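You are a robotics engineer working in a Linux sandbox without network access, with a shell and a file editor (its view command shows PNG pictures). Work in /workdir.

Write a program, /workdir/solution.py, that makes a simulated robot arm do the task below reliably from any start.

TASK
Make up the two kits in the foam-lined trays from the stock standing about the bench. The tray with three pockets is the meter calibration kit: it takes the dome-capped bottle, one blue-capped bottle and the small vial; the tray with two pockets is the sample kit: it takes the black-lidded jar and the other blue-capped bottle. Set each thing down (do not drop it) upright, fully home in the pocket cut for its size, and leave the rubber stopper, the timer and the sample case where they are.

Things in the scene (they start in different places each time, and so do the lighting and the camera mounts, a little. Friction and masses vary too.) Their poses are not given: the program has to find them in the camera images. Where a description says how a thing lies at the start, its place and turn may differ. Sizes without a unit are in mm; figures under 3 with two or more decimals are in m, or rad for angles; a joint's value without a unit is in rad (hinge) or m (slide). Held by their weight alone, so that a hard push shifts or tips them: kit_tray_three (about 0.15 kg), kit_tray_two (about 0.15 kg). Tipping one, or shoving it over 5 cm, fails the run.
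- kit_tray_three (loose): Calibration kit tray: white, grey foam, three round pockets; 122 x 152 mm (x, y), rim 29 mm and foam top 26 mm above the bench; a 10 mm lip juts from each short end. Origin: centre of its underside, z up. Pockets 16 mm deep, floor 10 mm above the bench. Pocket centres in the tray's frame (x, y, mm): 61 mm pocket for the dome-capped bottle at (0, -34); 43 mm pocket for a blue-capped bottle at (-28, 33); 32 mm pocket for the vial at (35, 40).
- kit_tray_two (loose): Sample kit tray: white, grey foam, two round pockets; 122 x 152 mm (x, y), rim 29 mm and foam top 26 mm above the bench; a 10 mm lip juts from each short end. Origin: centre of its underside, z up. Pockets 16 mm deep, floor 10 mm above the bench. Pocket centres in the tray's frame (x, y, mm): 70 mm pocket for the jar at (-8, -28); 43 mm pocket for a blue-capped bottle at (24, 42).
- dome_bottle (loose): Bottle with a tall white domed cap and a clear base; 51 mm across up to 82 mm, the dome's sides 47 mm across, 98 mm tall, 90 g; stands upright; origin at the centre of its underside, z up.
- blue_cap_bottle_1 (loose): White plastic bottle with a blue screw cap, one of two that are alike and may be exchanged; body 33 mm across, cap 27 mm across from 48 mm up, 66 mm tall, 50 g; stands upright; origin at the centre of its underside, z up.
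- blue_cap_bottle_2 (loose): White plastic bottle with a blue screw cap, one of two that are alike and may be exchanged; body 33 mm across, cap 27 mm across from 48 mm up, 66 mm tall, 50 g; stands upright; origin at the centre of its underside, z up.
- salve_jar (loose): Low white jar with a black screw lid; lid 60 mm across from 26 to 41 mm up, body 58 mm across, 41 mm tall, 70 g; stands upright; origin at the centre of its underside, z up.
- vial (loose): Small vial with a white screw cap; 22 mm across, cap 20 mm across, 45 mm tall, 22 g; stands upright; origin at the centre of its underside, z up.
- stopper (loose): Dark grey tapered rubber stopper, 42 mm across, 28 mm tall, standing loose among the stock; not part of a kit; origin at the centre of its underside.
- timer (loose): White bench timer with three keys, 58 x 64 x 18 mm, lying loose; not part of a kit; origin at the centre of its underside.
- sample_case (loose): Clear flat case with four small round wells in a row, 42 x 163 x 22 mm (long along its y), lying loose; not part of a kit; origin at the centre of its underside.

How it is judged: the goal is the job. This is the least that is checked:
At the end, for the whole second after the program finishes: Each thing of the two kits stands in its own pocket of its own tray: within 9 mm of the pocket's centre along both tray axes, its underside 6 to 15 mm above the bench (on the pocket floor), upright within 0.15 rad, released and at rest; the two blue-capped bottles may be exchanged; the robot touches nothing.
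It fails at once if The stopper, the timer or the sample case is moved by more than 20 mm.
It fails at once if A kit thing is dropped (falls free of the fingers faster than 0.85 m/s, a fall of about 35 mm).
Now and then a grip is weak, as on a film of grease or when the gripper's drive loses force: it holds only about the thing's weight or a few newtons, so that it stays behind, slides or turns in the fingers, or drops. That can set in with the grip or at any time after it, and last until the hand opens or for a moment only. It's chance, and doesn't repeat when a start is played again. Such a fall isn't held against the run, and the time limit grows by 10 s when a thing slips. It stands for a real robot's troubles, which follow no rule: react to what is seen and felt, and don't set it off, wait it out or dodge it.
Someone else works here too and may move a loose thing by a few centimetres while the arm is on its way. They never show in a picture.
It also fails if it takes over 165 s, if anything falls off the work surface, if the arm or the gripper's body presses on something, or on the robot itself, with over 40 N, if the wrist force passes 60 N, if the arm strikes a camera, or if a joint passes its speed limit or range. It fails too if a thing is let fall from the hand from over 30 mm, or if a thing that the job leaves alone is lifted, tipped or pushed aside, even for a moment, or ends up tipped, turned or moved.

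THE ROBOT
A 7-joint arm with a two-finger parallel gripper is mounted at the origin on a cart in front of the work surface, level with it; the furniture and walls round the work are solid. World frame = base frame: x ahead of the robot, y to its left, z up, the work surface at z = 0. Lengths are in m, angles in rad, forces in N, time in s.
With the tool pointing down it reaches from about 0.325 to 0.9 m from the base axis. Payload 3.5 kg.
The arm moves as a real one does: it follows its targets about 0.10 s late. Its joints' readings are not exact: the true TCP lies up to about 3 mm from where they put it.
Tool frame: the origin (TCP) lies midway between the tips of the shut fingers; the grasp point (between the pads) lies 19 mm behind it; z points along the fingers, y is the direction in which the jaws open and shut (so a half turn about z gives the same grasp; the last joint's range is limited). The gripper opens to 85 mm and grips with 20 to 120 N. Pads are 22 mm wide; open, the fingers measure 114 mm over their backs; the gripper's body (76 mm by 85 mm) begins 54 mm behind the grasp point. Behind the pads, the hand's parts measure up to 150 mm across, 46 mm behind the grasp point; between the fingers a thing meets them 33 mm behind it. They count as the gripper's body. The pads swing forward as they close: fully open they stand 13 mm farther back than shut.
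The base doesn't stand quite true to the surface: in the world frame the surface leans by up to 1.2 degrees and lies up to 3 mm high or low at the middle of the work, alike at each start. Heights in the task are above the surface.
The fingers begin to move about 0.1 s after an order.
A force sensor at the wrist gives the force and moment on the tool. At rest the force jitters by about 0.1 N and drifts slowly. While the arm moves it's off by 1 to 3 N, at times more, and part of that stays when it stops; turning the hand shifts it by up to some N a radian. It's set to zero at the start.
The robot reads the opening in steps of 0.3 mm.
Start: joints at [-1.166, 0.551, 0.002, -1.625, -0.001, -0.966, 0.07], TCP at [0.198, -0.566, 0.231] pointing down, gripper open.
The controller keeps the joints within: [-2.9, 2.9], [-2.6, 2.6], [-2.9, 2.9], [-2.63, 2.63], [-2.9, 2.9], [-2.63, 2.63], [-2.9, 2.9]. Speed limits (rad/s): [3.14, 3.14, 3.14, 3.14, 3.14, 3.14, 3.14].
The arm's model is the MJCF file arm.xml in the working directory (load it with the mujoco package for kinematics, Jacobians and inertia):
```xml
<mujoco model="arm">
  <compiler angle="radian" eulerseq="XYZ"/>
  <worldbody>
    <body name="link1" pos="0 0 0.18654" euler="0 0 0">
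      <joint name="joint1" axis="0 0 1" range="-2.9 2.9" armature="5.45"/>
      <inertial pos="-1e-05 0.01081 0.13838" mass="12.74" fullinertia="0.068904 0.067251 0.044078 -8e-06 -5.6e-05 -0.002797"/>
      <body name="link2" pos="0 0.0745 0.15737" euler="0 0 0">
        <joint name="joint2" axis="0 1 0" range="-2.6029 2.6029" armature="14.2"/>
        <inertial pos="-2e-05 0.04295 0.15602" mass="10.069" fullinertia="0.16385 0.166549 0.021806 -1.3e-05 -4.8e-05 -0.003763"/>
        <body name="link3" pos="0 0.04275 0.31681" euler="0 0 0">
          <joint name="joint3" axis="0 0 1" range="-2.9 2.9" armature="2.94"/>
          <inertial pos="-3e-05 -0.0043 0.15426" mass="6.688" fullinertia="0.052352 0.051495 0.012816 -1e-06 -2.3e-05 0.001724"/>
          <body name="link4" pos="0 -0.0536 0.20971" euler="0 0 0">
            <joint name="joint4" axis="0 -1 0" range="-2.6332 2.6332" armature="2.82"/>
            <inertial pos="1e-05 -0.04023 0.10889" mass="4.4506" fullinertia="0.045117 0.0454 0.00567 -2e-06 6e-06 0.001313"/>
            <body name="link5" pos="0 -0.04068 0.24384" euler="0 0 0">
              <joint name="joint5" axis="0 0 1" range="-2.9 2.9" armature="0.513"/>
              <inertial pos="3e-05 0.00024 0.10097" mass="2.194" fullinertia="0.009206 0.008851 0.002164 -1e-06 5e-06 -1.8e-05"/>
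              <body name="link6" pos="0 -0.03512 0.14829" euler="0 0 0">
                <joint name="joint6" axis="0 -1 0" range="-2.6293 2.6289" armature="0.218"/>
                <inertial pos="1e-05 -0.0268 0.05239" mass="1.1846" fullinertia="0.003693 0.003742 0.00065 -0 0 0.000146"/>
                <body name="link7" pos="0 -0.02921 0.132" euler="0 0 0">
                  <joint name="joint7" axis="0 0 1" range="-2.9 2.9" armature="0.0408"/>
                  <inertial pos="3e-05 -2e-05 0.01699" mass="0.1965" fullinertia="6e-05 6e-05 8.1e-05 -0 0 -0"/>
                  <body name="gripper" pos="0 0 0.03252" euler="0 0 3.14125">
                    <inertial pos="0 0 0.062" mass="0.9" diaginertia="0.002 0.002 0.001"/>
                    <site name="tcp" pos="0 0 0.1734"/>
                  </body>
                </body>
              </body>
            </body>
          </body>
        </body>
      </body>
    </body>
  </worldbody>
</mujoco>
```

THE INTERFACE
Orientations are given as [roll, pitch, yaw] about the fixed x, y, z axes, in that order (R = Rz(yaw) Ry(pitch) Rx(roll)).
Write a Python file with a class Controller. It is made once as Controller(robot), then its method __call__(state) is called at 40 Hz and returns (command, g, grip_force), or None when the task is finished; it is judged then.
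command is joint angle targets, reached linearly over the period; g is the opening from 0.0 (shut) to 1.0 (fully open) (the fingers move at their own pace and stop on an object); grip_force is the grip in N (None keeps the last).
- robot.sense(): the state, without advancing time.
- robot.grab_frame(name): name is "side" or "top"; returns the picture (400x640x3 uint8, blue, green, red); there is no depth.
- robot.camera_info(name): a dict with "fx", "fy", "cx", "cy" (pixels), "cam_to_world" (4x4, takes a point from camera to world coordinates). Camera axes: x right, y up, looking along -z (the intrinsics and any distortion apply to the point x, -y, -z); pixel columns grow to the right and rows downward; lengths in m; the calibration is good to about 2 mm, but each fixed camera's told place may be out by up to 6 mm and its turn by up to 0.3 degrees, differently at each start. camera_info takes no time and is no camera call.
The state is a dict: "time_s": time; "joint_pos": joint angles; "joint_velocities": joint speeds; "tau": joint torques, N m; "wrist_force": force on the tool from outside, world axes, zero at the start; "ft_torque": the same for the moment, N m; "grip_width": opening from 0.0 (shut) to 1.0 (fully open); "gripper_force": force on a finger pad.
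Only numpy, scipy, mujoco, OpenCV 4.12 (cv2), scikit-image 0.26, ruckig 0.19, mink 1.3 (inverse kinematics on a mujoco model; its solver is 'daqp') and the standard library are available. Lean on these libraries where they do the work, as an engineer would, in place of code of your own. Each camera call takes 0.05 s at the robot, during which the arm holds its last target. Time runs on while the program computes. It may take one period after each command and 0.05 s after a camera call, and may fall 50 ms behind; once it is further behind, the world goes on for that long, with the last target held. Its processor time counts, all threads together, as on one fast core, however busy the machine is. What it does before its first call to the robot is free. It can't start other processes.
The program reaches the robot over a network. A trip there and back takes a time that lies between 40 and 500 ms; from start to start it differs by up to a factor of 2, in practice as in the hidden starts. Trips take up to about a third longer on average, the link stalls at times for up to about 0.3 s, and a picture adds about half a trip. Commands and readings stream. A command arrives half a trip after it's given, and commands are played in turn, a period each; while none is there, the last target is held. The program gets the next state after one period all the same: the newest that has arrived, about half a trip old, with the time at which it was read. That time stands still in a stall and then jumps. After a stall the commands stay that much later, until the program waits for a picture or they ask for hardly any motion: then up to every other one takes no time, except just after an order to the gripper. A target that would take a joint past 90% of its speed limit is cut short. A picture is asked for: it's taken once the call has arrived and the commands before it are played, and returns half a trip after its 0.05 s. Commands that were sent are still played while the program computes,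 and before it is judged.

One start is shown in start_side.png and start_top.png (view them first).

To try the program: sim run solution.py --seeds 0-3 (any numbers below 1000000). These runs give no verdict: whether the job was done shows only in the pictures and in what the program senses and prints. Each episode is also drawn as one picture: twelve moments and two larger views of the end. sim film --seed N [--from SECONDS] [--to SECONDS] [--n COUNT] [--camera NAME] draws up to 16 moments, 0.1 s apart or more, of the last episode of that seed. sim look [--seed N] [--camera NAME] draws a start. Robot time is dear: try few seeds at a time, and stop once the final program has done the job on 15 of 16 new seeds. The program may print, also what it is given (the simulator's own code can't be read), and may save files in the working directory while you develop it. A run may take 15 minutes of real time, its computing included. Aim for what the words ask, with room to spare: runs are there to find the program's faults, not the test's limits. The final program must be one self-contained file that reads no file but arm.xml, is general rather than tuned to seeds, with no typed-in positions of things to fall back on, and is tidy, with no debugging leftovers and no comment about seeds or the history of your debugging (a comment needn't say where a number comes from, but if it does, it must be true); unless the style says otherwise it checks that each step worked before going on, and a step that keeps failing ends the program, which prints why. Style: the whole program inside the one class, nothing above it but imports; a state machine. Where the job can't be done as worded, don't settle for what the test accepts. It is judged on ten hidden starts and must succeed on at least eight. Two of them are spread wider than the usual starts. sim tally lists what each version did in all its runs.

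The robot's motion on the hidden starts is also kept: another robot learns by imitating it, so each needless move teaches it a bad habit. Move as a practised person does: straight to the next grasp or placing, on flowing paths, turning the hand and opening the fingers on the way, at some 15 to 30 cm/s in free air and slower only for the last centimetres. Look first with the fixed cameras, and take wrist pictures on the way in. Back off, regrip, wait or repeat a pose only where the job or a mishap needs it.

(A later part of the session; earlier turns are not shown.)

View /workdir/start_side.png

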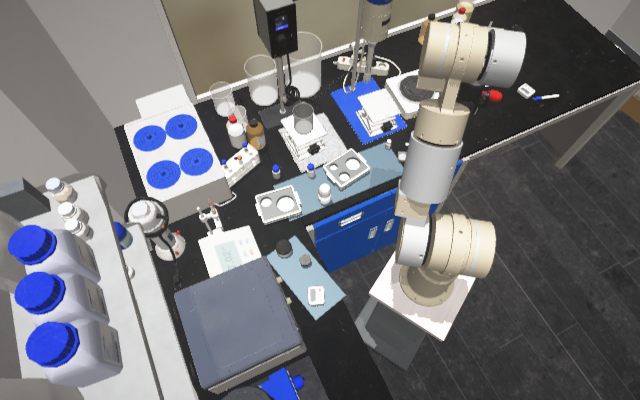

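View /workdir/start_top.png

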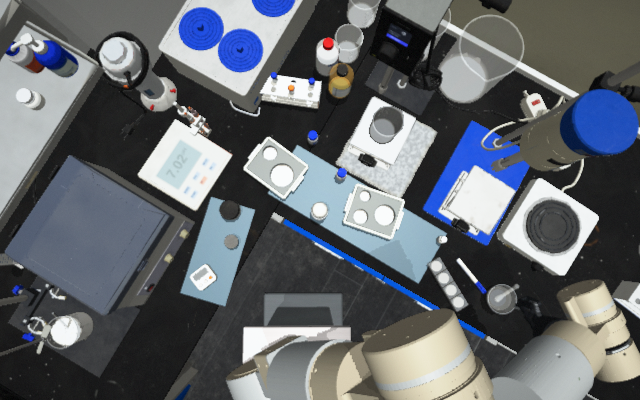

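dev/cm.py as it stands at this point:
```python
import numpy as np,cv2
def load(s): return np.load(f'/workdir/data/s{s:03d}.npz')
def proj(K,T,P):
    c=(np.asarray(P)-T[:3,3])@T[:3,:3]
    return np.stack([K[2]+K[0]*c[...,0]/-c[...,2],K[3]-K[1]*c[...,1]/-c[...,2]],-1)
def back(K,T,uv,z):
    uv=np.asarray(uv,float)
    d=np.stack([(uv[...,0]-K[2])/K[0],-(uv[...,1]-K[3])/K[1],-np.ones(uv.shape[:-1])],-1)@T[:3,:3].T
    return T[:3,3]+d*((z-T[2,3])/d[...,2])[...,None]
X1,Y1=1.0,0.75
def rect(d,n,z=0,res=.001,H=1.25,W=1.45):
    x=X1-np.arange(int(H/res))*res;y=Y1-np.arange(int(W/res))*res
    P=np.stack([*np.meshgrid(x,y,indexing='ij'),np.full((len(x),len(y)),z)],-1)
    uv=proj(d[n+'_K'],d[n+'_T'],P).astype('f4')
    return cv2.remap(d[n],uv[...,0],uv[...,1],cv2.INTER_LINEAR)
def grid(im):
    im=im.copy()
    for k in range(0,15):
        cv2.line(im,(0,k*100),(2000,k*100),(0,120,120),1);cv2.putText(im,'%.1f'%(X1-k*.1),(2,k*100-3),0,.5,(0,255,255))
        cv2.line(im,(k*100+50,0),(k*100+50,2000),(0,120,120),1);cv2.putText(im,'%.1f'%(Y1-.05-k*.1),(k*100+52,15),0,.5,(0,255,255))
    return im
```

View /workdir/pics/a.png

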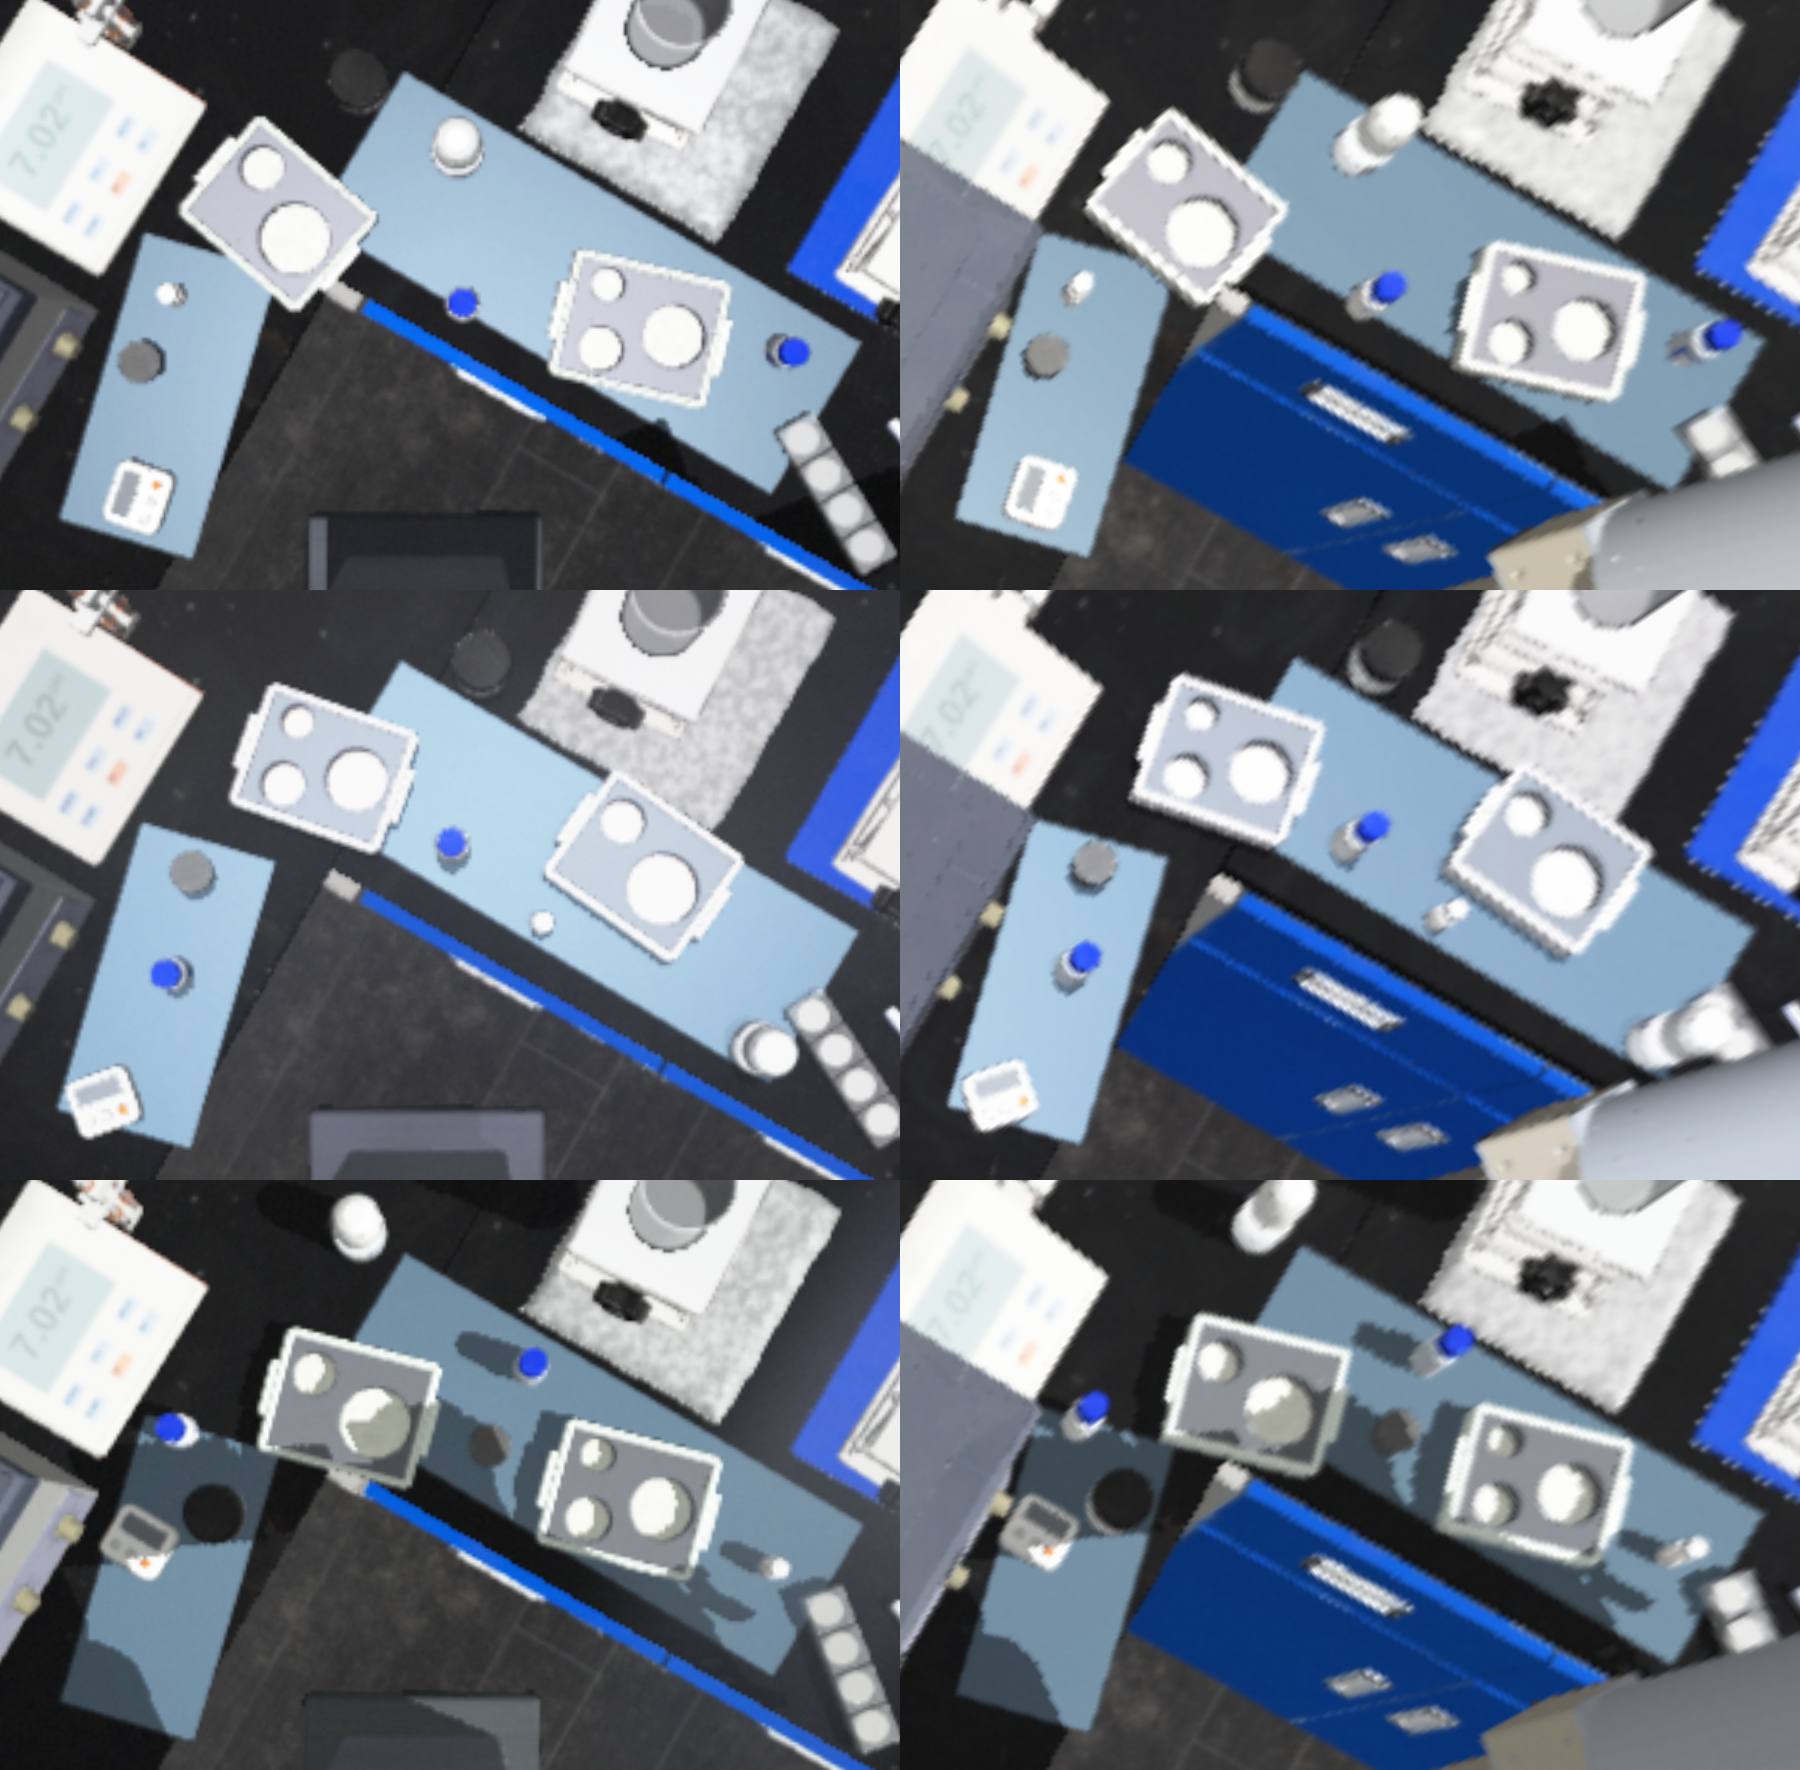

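```bash
cd /workdir; cat > dev/per.py <<'E'
import cv2
import numpy as np
from scipy.optimize import least_squares
from scipy.spatial.transform import Rotation


class Per:
    CAMERAS = ("top", "side")
    # profile: (radius, height) of the circles that show as edges, from the top down
    THINGS = {
        "vial": dict(profile=[(0.010, 0.045), (0.011, 0.0)], colour="white"),
        "jar": dict(profile=[(0.030, 0.041), (0.030, 0.026), (0.029, 0.0)], colour="black"),
        "blue": dict(profile=[(0.0135, 0.066), (0.0135, 0.050), (0.0165, 0.0)], colour="blue"),
        "dome": dict(profile=[(0.0225, 0.086), (0.0255, 0.0)], colour="white"),
        "stopper": dict(profile=[(0.021, 0.028)], colour="grey"),
    }
    TRAYS = {
        "three": [("dome", 0.0, -0.034, 0.0305), ("blue", -0.028, 0.033, 0.0215), ("vial", 0.035, 0.040, 0.016)],
        "two": [("jar", -0.008, -0.028, 0.035), ("blue", 0.024, 0.042, 0.0215)],
    }
    WORK_AREA = np.array([(0.10, 0.30), (0.47, 0.08), (0.17, -0.46), (0.36, -0.54), (0.52, -0.38), (0.67, -0.13),
                          (0.80, -0.15), (0.80, 0.20), (0.67, 0.22), (0.50, 0.32), (0.21, 0.47), (0.10, 0.47)], "f4")
    PLATE_EDGES = {
        "top": [((0.15, -0.14), (0.15, 0.14)), ((0.14, 0.16), (0.06, 0.16)), ((0.115, -0.16), (0.14, -0.16))],
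        "side": [((0.15, -0.01), (0.15, 0.14)), ((0.14, 0.1631), (-0.14, 0.1631)), ((-0.15, 0.14), (-0.15, -0.08))],
    }
    PLANE=(0,0,0)
    def __init__(self,d):
        self.lens={n:d[n+'_K'] for n in self.CAMERAS}; self.told={n:d[n+'_T'] for n in self.CAMERAS}; self.mount=dict(self.told)
        self.views={n:self._view(d[n]) for n in self.CAMERAS}
    def _bench(self,xy):
        return self.PLANE[0]+self.PLANE[1]*xy[...,0]+self.PLANE[2]*xy[...,1]

    def _project(self, cam, points):
        fx, fy, cx, cy = self.lens[cam]
        local = (points - self.mount[cam][:3, 3]) @ self.mount[cam][:3, :3]
        return np.stack([cx - fx * local[..., 0] / local[..., 2], cy + fy * local[..., 1] / local[..., 2]], -1)

    def _unproject(self, cam, pixels, z):
        fx, fy, cx, cy = self.lens[cam]
        rays = np.stack([(pixels[..., 0] - cx) / fx, (cy - pixels[..., 1]) / fy, -np.ones(pixels.shape[:-1])], -1)
        rays = rays @ self.mount[cam][:3, :3].T
        eye = self.mount[cam][:3, 3]
        return eye[:2] + rays[..., :2] * ((z - eye[2]) / rays[..., 2])[..., None]

    @staticmethod
    def _sample(image, pixels):
        return cv2.remap(image, pixels.astype("f4"), None, cv2.INTER_LINEAR)

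    def _view(self, picture):
        colour = picture.astype("f4")
        tone = cv2.GaussianBlur(np.sqrt(colour + 10), (0, 0), 0.5)
        gx, gy = (cv2.Scharr(tone, -1, *d, scale=1 / 32) for d in ((1, 0), (0, 1)))
        mean = lambda a: cv2.transform(a, np.full((1, 3), 1 / 3))
        xx, yy, xy = mean(gx * gx), mean(gy * gy), mean(gx * gy)
        power = xx + yy
        edges = cv2.merge([xx - yy, 2 * xy])
        return dict(colour=colour, shape=edges / (power + 0.15 ** 2)[..., None], sharp=edges / (power + 0.15 ** 2)[..., None]**0.6)

    def _outline(self, kind, cam, pose):
        """Edge points and tangents in the thing's own frame that `cam` sees when it stands near `pose`."""
        eye = self.mount[cam][:3, 3]
        lean = self._turn((np.asarray(pose[:2]) - eye[:2]) / eye[2], -pose[2])
        points, tangents = [], []
        def circle(x, y, r, z, keep):
            a = np.linspace(0, 2 * np.pi, max(16, int(r * 1200)), endpoint=False)
            out = np.c_[np.cos(a), np.sin(a)]
            out = out[keep(out)]
            points.append(np.c_[(x, y) + r * out, np.full(len(out), z)])
            tangents.append(np.c_[-out[:, 1], out[:, 0], np.zeros(len(out))])
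        def line(a, b, n):
            a, b = np.array(a), np.array(b)
            points.append(np.linspace(a, b, n))
            tangents.append(np.tile((b - a) / np.linalg.norm(b - a), (n, 1)))
        if kind in self.TRAYS:
            for _, x, y, r in self.TRAYS[kind]:
                circle(x, y, r, 0.026, lambda out: out @ lean <= 0)
                circle(x, y, r, 0.010, lambda out: out @ lean > 0)
            w,h=self.RIM
            for s in (-1, 1):
                line((s * w, -0.062, 0.029 if s*lean[0]<0 else .026), (s * w, 0.062, 0.029 if s*lean[0]<0 else .026), 20)
                line((-0.047, s * h, 0.029 if s*lean[1]<0 else .026), (0.047, s * h, 0.029 if s*lean[1]<0 else .026), 16)
        else:
            profile = self.THINGS[kind]["profile"]
            (r0, z0), (r1, z1) = profile[0], profile[-1]
            circle(0, 0, r0, z0, lambda out: np.ones(len(out), bool) if kind not in('blue','dome') or np.linalg.norm(lean)<.1 else out@lean>-1e-9)
            for r, z in profile[1:]:
                if np.linalg.norm(lean)*(z0-z)>.004 or kind=='blue' and z>0:
                    circle(0, 0, r, z, lambda out: out @ lean < 0)
            length=np.linalg.norm(lean)*z0
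            if length>.012 and len(profile)>1:
                across=np.array([-lean[1],lean[0]])/np.linalg.norm(lean)
                for s in(-1,1):
                    line((*(s*r1*across),.1*z0),(*(s*r1*across),.6*z0),int(length/.005))
        return np.vstack(points), np.vstack(tangents)
    RIM=(.056,.071)
    @staticmethod
    def _turn(xy, angle):
        c, s = np.cos(angle), np.sin(angle)
        return np.stack([c * xy[..., 0] - s * xy[..., 1], s * xy[..., 0] + c * xy[..., 1]], -1)

    def _place(self, poses, points):
        """World coordinates (pose, point, 3) of points given in a thing's frame."""
        xy = poses[:, None, :2] + self._turn(points[None, :, :2], poses[:, 2:3])
        return np.dstack([xy, points[:, 2] + self._bench(xy)])

    def _match(self, cam, layer, poses, outline):
        points, tangents = outline
        pixels = self._project(cam, self._place(poses, points))
        along = self._project(cam, self._place(poses, points + 0.001 * tangents)) - pixels
        dx, dy = along[..., 0], along[..., 1]
        edges = self._sample(self.views[cam][layer], pixels)
        return (((dy * dy - dx * dx) * edges[..., 0] - 2 * dx * dy * edges[..., 1]) / (dx * dx + dy * dy + 1e-9))

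    def _colour(self, cam, kind, poses):
        r, z = self.THINGS[kind]["profile"][0]
        spots = np.array([(0, 0, z), (r / 2, 0, z), (-r / 2, 0, z), (0, r / 2, z), (0, -r / 2, z)])
        b, g, red = np.moveaxis(self._sample(self.views[cam]["colour"], self._project(cam, self._place(poses, spots))), -1, 0)
        tint = (b - red) / (b + 10)
        ramp = lambda v, lo, hi: np.clip((v - lo) / (hi - lo), 0, 1)
        neutral = ramp(abs(tint), 0.25, 0.15)
        return {"blue": ramp(tint, 0.4, 0.55) * ramp(b, 50, 90), "white": neutral * ramp(g, 70, 130),
                "black": ramp(b, 100, 70), "grey": neutral * ramp(g, 30, 50) * ramp(g, 220, 180)}[self.THINGS[kind]["colour"]].mean(1)

    def _score(self, kind, poses, cams, layer="shape"):
        total = 0
        for cam in cams:
            score = self._match(cam, layer, poses, self._outline(kind, cam, poses.mean(0))).mean(1)
            if layer=='shape' and kind in self.THINGS:
                score = score - 0.5*(1-self._colour(cam, kind, poses))
            total = total + score
        return total / len(cams)

    @staticmethod
    def _grid(pose, span, step, turn=0.0, turn_step=1.0):
        shifts = np.arange(-span, span + 1e-9, step)
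        turns = np.arange(-turn, turn + 1e-9, turn_step)
        return pose + np.stack(np.meshgrid(shifts, shifts, turns), -1).reshape(-1, 3)

    def _refine(self, kind, pose, cams):
        turn = 0.04 if kind in self.TRAYS else 0.0
        for layer, span, step, share in (("shape", 0.0045, 0.0015, 1.0), ("sharp", 0.0016, 0.0008, 0.4), ("sharp", 0.0006, 0.0003, 0.15)):
            poses = self._grid(pose, span, step, turn * share, 0.02 * share)
            pose = poses[self._score(kind, poses, cams, layer).argmax()]
        return pose, float(self._score(kind, pose[None], cams)[0])

    def _peaks(self, poses, score, count, apart):
        found = []
        for _ in range(count):
            found.append(poses[score.argmax()])
            score = np.where(np.linalg.norm(poses[:, :2] - found[-1][:2], axis=1) < apart, -9, score)
        return found

    def _area(self):
        step=.004
        mask=np.zeros((300,300),'u1'); cv2.fillPoly(mask,[np.int32((self.WORK_AREA+(0,.6))/step)],1)
        j,i=np.nonzero(mask); return np.c_[i*step,j*step-.6,0*i]

    def _ring(self,r,z):
        a=np.linspace(0,2*np.pi,16,endpoint=False)
        return np.c_[r*np.cos(a),r*np.sin(a),0*a+z],np.c_[-np.sin(a),np.cos(a),0*a]

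    def find_tray(self,kind,area):
        _,x,y,r=self.TRAYS[kind][0]
        res=[]
        area=area[self._sample(self.views['top']['colour'],self._project('top',self._place(area,np.array([[0,0,.01]]))))[:,0,2]>70]
        for c in self._peaks(area,self._match('top','shape',area,self._ring(r,.02)).mean(1),5,.03):
            a=np.arange(-np.pi,np.pi,.05)
            poses=np.c_[c[:2]-self._turn(np.array([x,y]),a),a]
            pts=self._outline(kind,'top',(*self.mount['top'][:2,3],0))
            sc=self._match('top','shape',poses,pts).mean(1)
            res.append((sc.max(),poses[sc.argmax()]))
        res.sort(key=lambda r:-r[0])
        return sorted([self._refine(kind,p,self.CAMERAS) for s,p in res[:2]],key=lambda r:-r[1])

    def find(self,kind,area):
        area=area[self._colour('top',kind,area)>.5]
        ring=self._ring(*self.THINGS[kind]['profile'][0])
        sc=sum(self._match(c,'shape',area,ring).mean(1) for c in self.CAMERAS)
        return sorted([self._refine(kind,p,self.CAMERAS) for p in self._peaks(area,sc,5,.02)],key=lambda r:-r[1])

    def _plate_pixels(self,cam,a,b):
        a,b=np.array(a),np.array(b); t=(b-a)/np.linalg.norm(b-a); out=np.array([t[1],-t[0]])
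        s=np.arange(-.024,.024,.0005)
        xy=np.linspace(a,b,int(np.linalg.norm(b-a)/.005))[:,None]+s[:,None]*out
        px=self._project(cam,np.dstack([xy,0*xy[...,0]]))
        pr=self._sample(self.views[cam]['colour'],px).mean(2)
        lg=np.log(pr+20)
        k=(lg[:,7:-15]-lg[:,15:-7]).argmax(1)
        w=np.take_along_axis(pr,k[:,None]+np.arange(23),1)
        hi,lo=w[:,:2].mean(1),w[:,-2:].mean(1)
        e=s[k]+.0005*((w.sum(1)-23*lo)/np.maximum(hi-lo,1)-.5)
        xy=xy[:,0]+(e-s[0])[:,None]*out
        ok=hi-lo>20
        return self._project(cam,np.c_[xy,0*e])[ok],a,out

    def calibrate(self,shared=()):
        if not shared: self.plate={c:[self._plate_pixels(c,*e) for e in self.PLATE_EDGES[c]] for c in self.CAMERAS}
        def res(x):
            r=[x]
            for c,e in zip(self.CAMERAS,x.reshape(2,6)):
                m=self.told[c].copy(); m[:3,3]+=.003*e[:3]; m[:3,:3]=Rotation.from_rotvec(.0025*e[3:]).as_matrix()@m[:3,:3]; self.mount[c]=m
                r+=[(self._unproject(c,px,0)-a)@out/.0012 for px,a,out in self.plate[c]]
            r+=[(self._unproject('top',t,z)-self._unproject('side',s,z))/.0007 for t,s,z in shared]
            return np.concatenate(r)
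        res(least_squares(res,np.zeros(12),loss='soft_l1',xtol=1e-3,ftol=1e-4).x)
E
cat > dev/tp.py <<'E'
from cm import *; from per import Per; import time,sys,pickle
cv2.setNumThreads(1)
np.set_printoptions(precision=1,suppress=True,linewidth=200)
ims=[];ALL=[]
for s in range(24):
    d=load(s);t=time.time();p=Per(d);p.calibrate();t1=time.time()-t;area=p._area();out={};txt=''
    for k in p.TRAYS:
        r=p.find_tray(k,area);out[k]=r[0][0];txt+=f' {k} {r[0][1]:.2f}/{r[1][1]:.2f}'
        l=p._turn(area[:,:2]-r[0][0][:2],-r[0][0][2]);area=area[(abs(l)>(.065,.08)).any(1)]
    for k in p.THINGS:
        r=p.find(k,area);n=1+(k=='blue');txt+=f' {k} '+'/'.join('%.2f'%x[1] for x in r[:n+1])
        for i in range(n):
            out[k+' '*i]=r[i][0]
    print(s,txt,'%.2f %.2f'%(t1,time.time()-t))
    im=cv2.resize(d['top'][90:350,150:520],None,fx=1.5,fy=1.5,interpolation=cv2.INTER_CUBIC)
    for k,q in out.items():
        k=k.strip();ALL.append((s,k,q,p._refine(k,q,['top'])[0]-p._refine(k,q,['side'])[0]))
        px=p._project('top',p._place(q[None],p._outline(k,'top',q)[0]))[0]
        for u in (px-(150,90)+.5)*1.5: cv2.circle(im,tuple(np.int32(u)),1,(0,0,255),-1)
        cv2.putText(im,k,tuple(np.int32((px[0]-(150,90))*1.5)),0,.5,(0,255,0))
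    ims.append(im)
for i in(0,1): cv2.imwrite(f'pics/m{i}.png',np.vstack([np.hstack(ims[j:j+3]) for j in range(12*i,12*i+12,3)]))
for k in list(Per.TRAYS)+list(Per.THINGS):
    D=np.array([a[3] for a in ALL if a[1]==k])*1e3;print(k,D.mean(0),D.std(0))
pickle.dump(ALL,open('data/all.pk','wb'))
E
OMP_NUM_THREADS=1 python dev/tp.py
```

```text
0  three 0.87/0.61 two 0.90/0.51 vial 0.75/0.24 jar 0.70/0.29 blue 0.70/0.50/0.15 dome 0.81/0.34 stopper 0.88/0.45 0.08 0.58
1  three 0.90/0.56 two 0.90/0.26 vial 0.75/0.39 jar 0.82/0.30 blue 0.87/0.67/0.18 dome 0.74/0.37 stopper 0.68/0.42 0.05 0.43
2  three 0.83/0.62 two 0.91/0.44 vial 0.73/0.36 jar 0.70/0.33 blue 0.74/0.64/0.21 dome 0.88/0.37 stopper 0.61/0.41 0.05 0.56
3  three 0.73/0.47 two 0.72/0.27 vial 0.57/0.32 jar 0.47/0.27 blue 0.68/0.57/-0.22 dome 0.54/0.31 stopper 0.70/0.39 0.07 0.60
4  three 0.85/0.56 two 0.90/0.34 vial 0.82/0.38 jar 0.72/0.33 blue 0.74/0.72/0.12 dome 0.73/0.23 stopper 0.68/0.41 0.06 0.55
5  three 0.79/0.50 two 0.81/0.31 vial 0.56/0.30 jar 0.56/0.31 blue 0.75/0.62/-0.01 dome 0.70/0.04 stopper 0.96/0.44 0.06 0.59
6  three 0.82/0.54 two 0.86/0.16 vial 0.70/0.36 jar 0.46/0.31 blue 0.73/0.72/-0.21 dome 0.64/0.17 stopper 0.72/0.42 0.06 0.63
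7  three 0.89/0.57 two 0.92/0.33 vial 0.70/0.37 jar 0.62/0.22 blue 0.77/0.76/0.15 dome 0.61/0.35 stopper 0.70/0.46 0.07 0.53
8  three 0.76/0.51 two 0.81/0.32 vial 0.58/0.27 jar 0.84/0.25 blue 0.86/0.77/0.16 dome 0.65/0.21 stopper 0.69/0.42 0.06 0.63
9  three 0.73/0.54 two 0.74/0.31 vial 0.58/0.35 jar 0.84/0.43 blue 0.74/0.71/0.20 dome 0.92/-0.01 stopper 0.53/0.48 0.07 0.58
10  three 0.86/0.54 two 0.82/0.28 vial 0.65/0.35 jar 0.63/0.23 blue 0.80/0.49/0.17 dome 0.77/0.34 stopper 0.56/0.42 0.05 0.61
11  three 0.76/0.56 two 0.77/0.35 vial 0.60/0.39 jar 0.67/0.33 blue 0.64/0.60/0.20 dome 0.74/0.41 stopper 0.55/0.39 0.07 0.53
12  three 0.88/0.54 two 0.90/0.25 vial 0.65/0.41 jar 0.88/0.58 blue 0.84/0.75/-0.12 dome 0.74/0.35 stopper 0.69/0.47 0.05 0.52
13  three 0.83/0.56 two 0.85/0.29 vial 0.67/0.36 jar 0.73/0.25 blue 0.82/0.51/0.09 dome 0.77/0.40 stopper 0.62/0.31 0.06 0.58
14  three 0.85/0.60 two 0.91/0.31 vial 0.55/0.35 jar 0.66/0.27 blue 0.76/0.68/0.16 dome 0.82/0.18 stopper 0.55/0.37 0.06 0.47
15  three 0.72/0.48 two 0.76/0.28 vial 0.59/0.31 jar 0.49/0.29 blue 0.79/0.61/0.13 dome 0.70/0.41 stopper 0.67/0.41 0.05 0.65
16  three 0.85/0.55 two 0.86/0.29 vial 0.70/0.38 jar 0.77/0.21 blue 0.89/0.73/0.18 dome 0.70/0.31 stopper 0.96/0.43 0.06 0.53
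17  three 0.89/0.55 two 0.93/0.32 vial 0.82/0.31 jar 0.74/0.32 blue 0.89/0.63/0.18 dome 0.57/0.24 stopper 0.72/0.42 0.05 0.65
18  three 0.82/0.59 two 0.89/0.34 vial 0.62/0.33 jar 0.88/0.28 blue 0.85/0.61/-0.04 dome 0.64/0.41 stopper 0.72/0.44 0.08 0.62
19  three 0.85/0.60 two 0.93/0.31 vial 0.87/0.36 jar 0.87/0.49 blue 0.78/0.75/0.20 dome 0.62/0.13 stopper 0.64/0.44 0.06 0.63
20  three 0.70/0.52 two 0.71/0.28 vial 0.45/0.38 jar 0.77/0.34 blue 0.57/0.31/0.17 dome 0.69/0.37 stopper 0.58/0.40 0.07 0.63
21  three 0.84/0.53 two 0.84/0.39 vial 0.85/0.39 jar 0.75/0.29 blue 0.77/0.70/0.17 dome 0.68/0.21 stopper 0.52/0.45 0.05 0.60
22  three 0.87/0.59 two 0.87/0.26 vial 0.70/0.46 jar 0.69/0.36 blue 0.77/0.62/0.11 dome 0.74/0.14 stopper 0.67/0.48 0.06 0.57
23  three 0.76/0.54 two 0.72/0.55 vial 0.63/0.36 jar 0.66/0.32 blue 0.80/0.69/0.17 dome 0.90/0.48 stopper 0.68/0.30 0.07 0.52
three [-0.2  1.5 -3.7] [ 1.9  3.  10.9]
two [-0.5  1.4 -5.3] [2.1 3.5 8.8]
vial [-1.  2.  0.] [2.  3.3 0. ]
jar [ 0.1 -1.8  0. ] [2.7 5.  0. ]
blue [-0.6  2.   0. ] [2.6 3.2 0. ]
dome [-1.6  2.6  0. ] [3.1 4.2 0. ]
stopper [ 0.7 -0.5  0. ] [2.6 4.7 0. ]
```

```bash
cd /workdir; cat > dev/c.py <<'E'
from cm import *; from per import Per;import pickle
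np.set_printoptions(precision=1,suppress=True,linewidth=200)
A=pickle.load(open('data/all.pk','rb'))
for s in range(24):
    p=Per(load(s));p.calibrate()
    print(s,np.concatenate([a[3][:2]*1e3 for a in A if a[0]==s][:2]),[np.array([np.median((p._unproject(c,px,0)-a)@o*1e3),np.std((p._unproject(c,px,0)-a)@o*1e3)]).round(1).tolist() for c in p.CAMERAS for px,a,o in p.plate[c]])
E
python dev/c.py
```

View /workdir/pics/m1.png

```text
0 [ 0.5 -3.3 -5.3  3.1] [[-0.0, 0.9], [-0.3, 0.5], [-0.2, 0.1], [-0.1, 0.4], [-0.0, 0.6], [-0.0, 0.4]]
1 [ 0.6  0.8  2.2 -1.6] [[-0.2, 1.3], [0.3, 0.6], [-0.5, 0.1], [-0.3, 0.7], [-0.8, 3.5], [-0.1, 0.7]]
2 [ 1.1  0.6 -0.8  2.3] [[-0.0, 0.5], [-0.1, 0.3], [-0.0, 0.4], [-0.1, 0.3], [0.6, 2.6], [-0.1, 0.3]]
3 [-6.9  0.4 -3.8 -6.1] [[0.1, 5.1], [-0.0, 0.3], [-0.0, 0.2], [-0.2, 0.8], [-0.0, 1.5], [-0.1, 0.4]]
4 [ 1.8 -2.2  0.9 -0.3] [[-0.0, 0.5], [0.0, 0.6], [-0.6, 0.1], [-0.1, 0.4], [-0.1, 0.5], [-0.1, 0.1]]
5 [-1.9 -0.8 -1.1 -3.7] [[-0.0, 0.4], [-0.4, 0.6], [-0.5, 0.1], [-0.2, 0.3], [-0.0, 0.4], [-0.1, 0.2]]
6 [ 0.7 -0.7  0.5  1.6] [[-0.1, 0.4], [-0.1, 0.4], [-0.6, 0.4], [-0.0, 0.2], [-0.1, 1.2], [0.0, 0.3]]
7 [0.3 1.5 0.4 0.3] [[-0.0, 5.7], [-0.0, 0.4], [-0.5, 0.9], [-0.2, 0.6], [-0.0, 0.4], [-0.1, 0.2]]
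8 [ 0.  -1.5 -0.3  1.6] [[-0.0, 1.0], [-0.2, 0.2], [-0.9, 0.6], [-0.1, 0.5], [-0.2, 1.9], [-0.1, 0.4]]
9 [-1.1  3.1  5.  -1.9] [[-0.1, 0.7], [-0.1, 0.4], [-0.7, 7.8], [-0.1, 0.2], [0.0, 0.4], [-0.1, 0.3]]
10 [-0.8  4.8  2.1  7.1] [[-0.1, 3.0], [-0.3, 0.4], [-0.5, 0.1], [-0.1, 0.3], [-1.0, 3.6], [-0.1, 0.3]]
11 [-2.   8.  -0.7  7.9] [[0.4, 5.0], [-0.1, 0.4], [-0.5, 0.1], [-0.1, 0.3], [0.1, 4.2], [-0.1, 0.5]]
12 [-0.3  0.8  0.3 -1.3] [[-0.0, 1.2], [-0.2, 0.5], [-0.4, 0.2], [-0.0, 0.4], [0.0, 0.5], [-0.1, 0.2]]
13 [ 1.7  5.8 -1.2  6.6] [[-0.2, 4.7], [-0.1, 0.6], [-0.5, 0.0], [-0.1, 0.2], [-0.2, 1.9], [-0.0, 0.3]]
14 [ 0.6  3.3 -2.3  1.6] [[-0.1, 1.1], [-0.1, 0.6], [-0.5, 0.3], [-0.1, 0.2], [-0.2, 2.4], [-0.1, 0.3]]
15 [ 1.5 -2.7 -0.6  0.3] [[-0.0, 0.6], [-0.2, 0.2], [-0.5, 0.1], [-0.1, 0.2], [-0.0, 0.4], [-0.1, 0.3]]
16 [1.8 0.3 2.  0.3] [[0.1, 1.4], [-0.2, 0.3], [-0.4, 0.1], [-0.1, 0.3], [-0.1, 0.4], [-0.1, 0.5]]
17 [ 0.3 -0.5 -0.3  1.8] [[-0.1, 0.5], [-0.0, 0.2], [-0.4, 0.2], [-0.1, 0.2], [-0.1, 1.0], [-0.1, 0.3]]
18 [-2.5  3.5 -3.7  0.3] [[0.4, 5.0], [-0.2, 0.1], [-1.7, 9.7], [-0.0, 0.4], [-0.2, 1.9], [-0.1, 0.3]]
19 [-0.6  4.3 -1.5  1.5] [[-0.0, 2.5], [-0.3, 0.6], [-0.5, 0.1], [-0.1, 0.3], [-0.1, 2.2], [-0.1, 0.3]]
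20 [ 1.8  6.7 -0.2  6.9] [[-0.1, 0.6], [-0.1, 0.2], [-0.1, 0.2], [-0.1, 0.5], [0.5, 4.4], [-0.1, 0.7]]
21 [ 0.8 -1.2 -0.3  1.7] [[-0.0, 0.7], [-0.2, 0.4], [-0.3, 0.3], [-0.1, 0.3], [-0.3, 2.5], [-0.1, 0.6]]
22 [-1.   0.4 -0.5 -2.4] [[-0.1, 0.6], [-0.1, 0.5], [-0.4, 0.2], [0.0, 0.5], [0.1, 0.4], [-0.1, 0.3]]
23 [-2.1  3.7 -3.   6.8] [[-0.1, 1.1], [-0.1, 0.6], [-0.3, 0.1], [-0.1, 0.3], [-0.1, 2.8], [-0.1, 0.3]]
```

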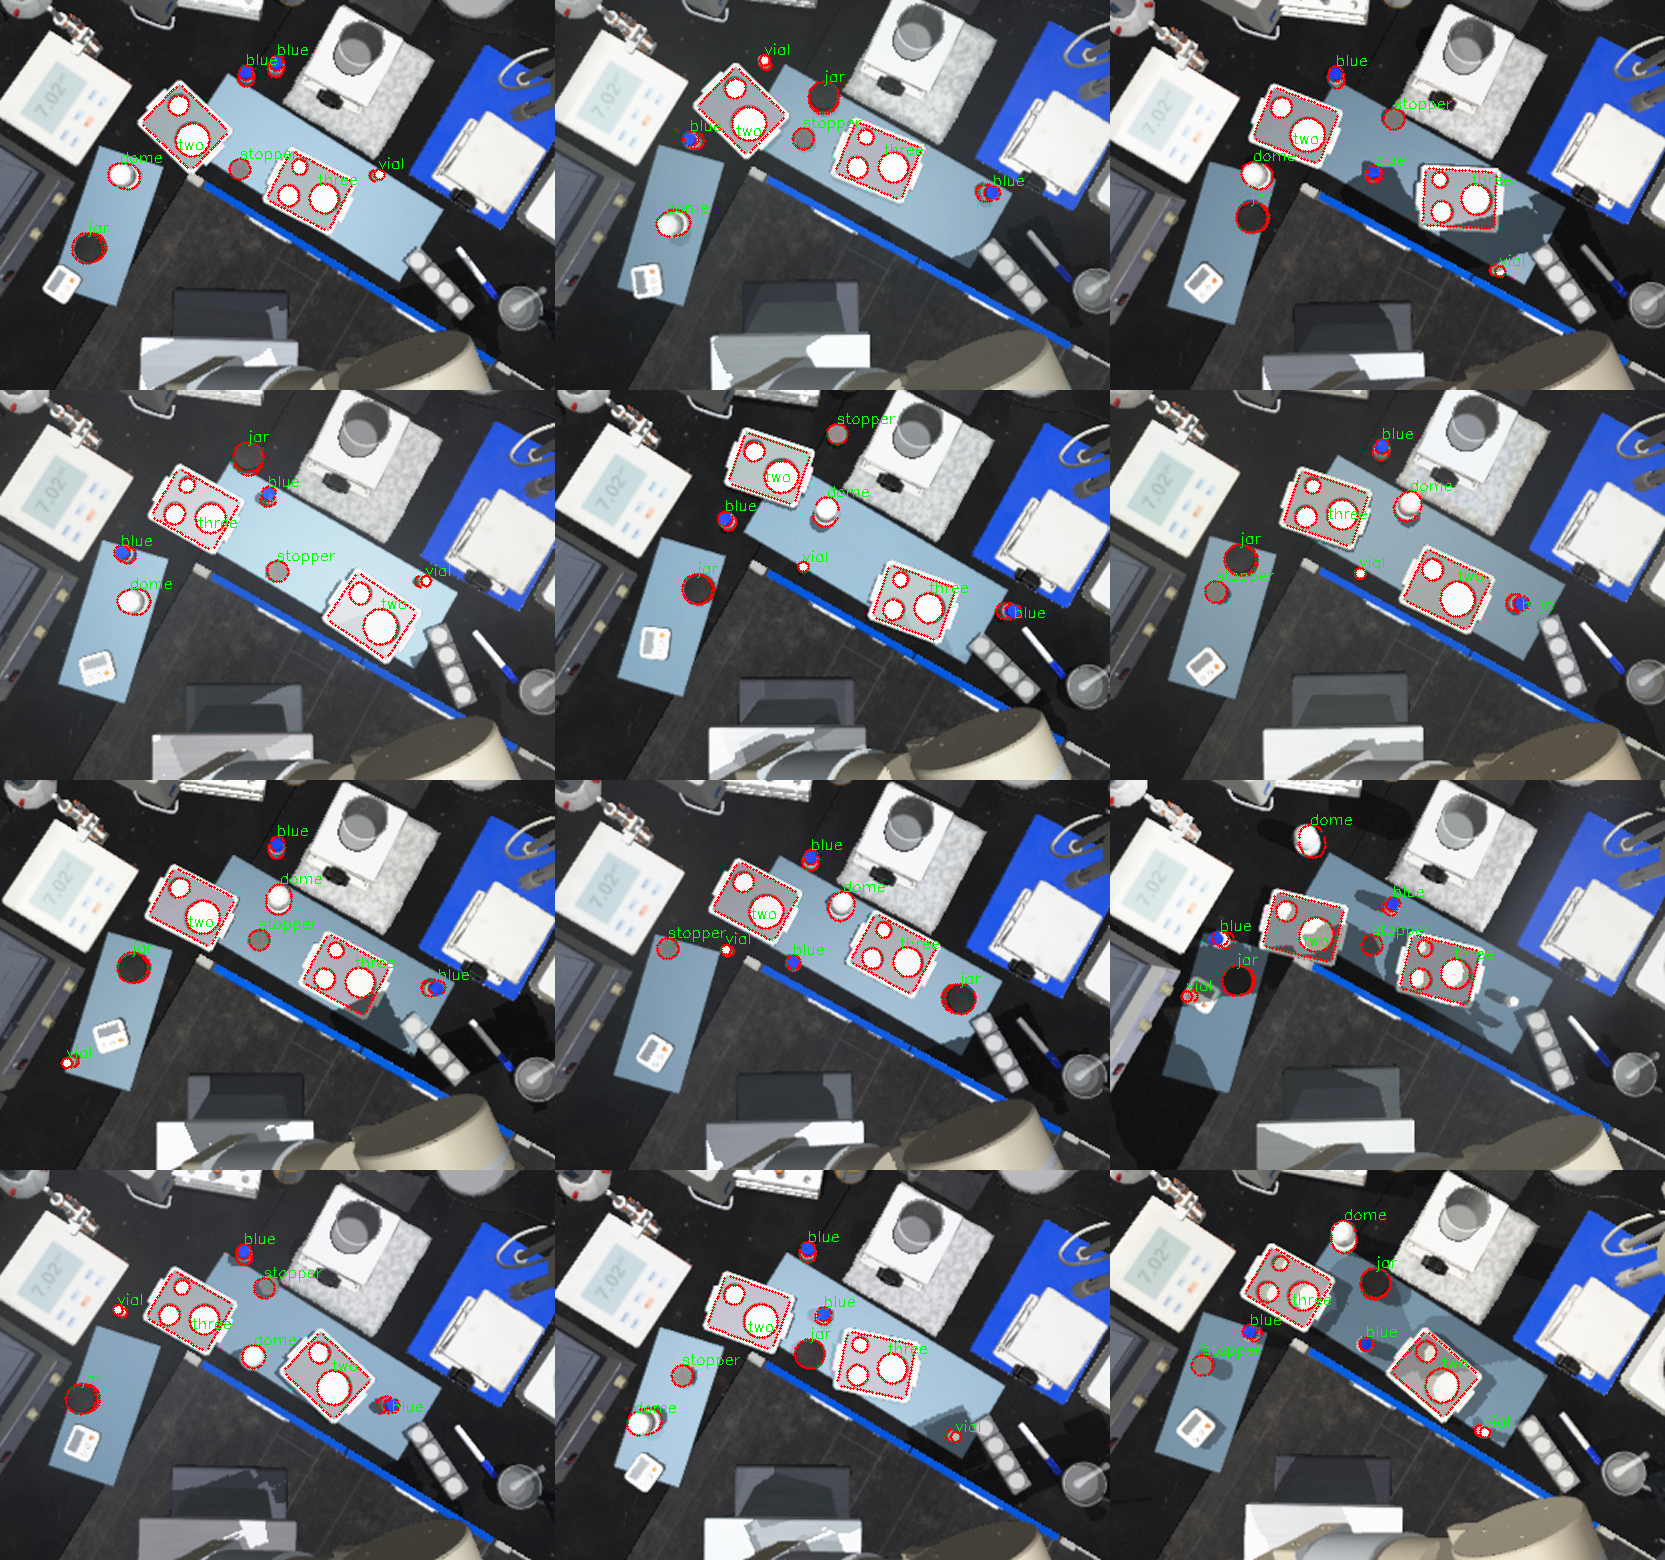

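```bash
cd /workdir; cat > dev/c.py <<'E'
from cm import *; from per import Per;import pickle
A=pickle.load(open('data/all.pk','rb'))
rows=[]
for s in (0,3,11,20):
    d=load(s);p=Per(d);p.calibrate();row=[]
    for c,w,h in(('top',140,75),('side',125,115)):
        u=p._project(c,np.array([.1 if c=='top' else 0,0,0])).astype(int)
        im=cv2.resize(d[c][u[1]-50:u[1]+55,u[0]-70:u[0]+70],None,fx=4,fy=4,interpolation=0)
        row.append(im)
    q=[a[2] for a in A if a[0]==s][0]
    for c in p.CAMERAS:
        u=p._project(c,np.r_[q[:2],.02]).astype(int)-35
        im=cv2.resize(d[c][u[1]:u[1]+70,u[0]:u[0]+70],None,fx=6,fy=6,interpolation=0)
        for v in (p._project(c,p._place(q[None],p._outline('three',c,q)[0]))[0]-u+.5)*6: cv2.circle(im,tuple(np.int32(v)),1,(0,0,255),-1)
        row.append(im)
    rows.append(np.hstack(row))
cv2.imwrite('pics/a.png',np.vstack(rows))
E
python dev/c.py
```

View /workdir/pics/a.png

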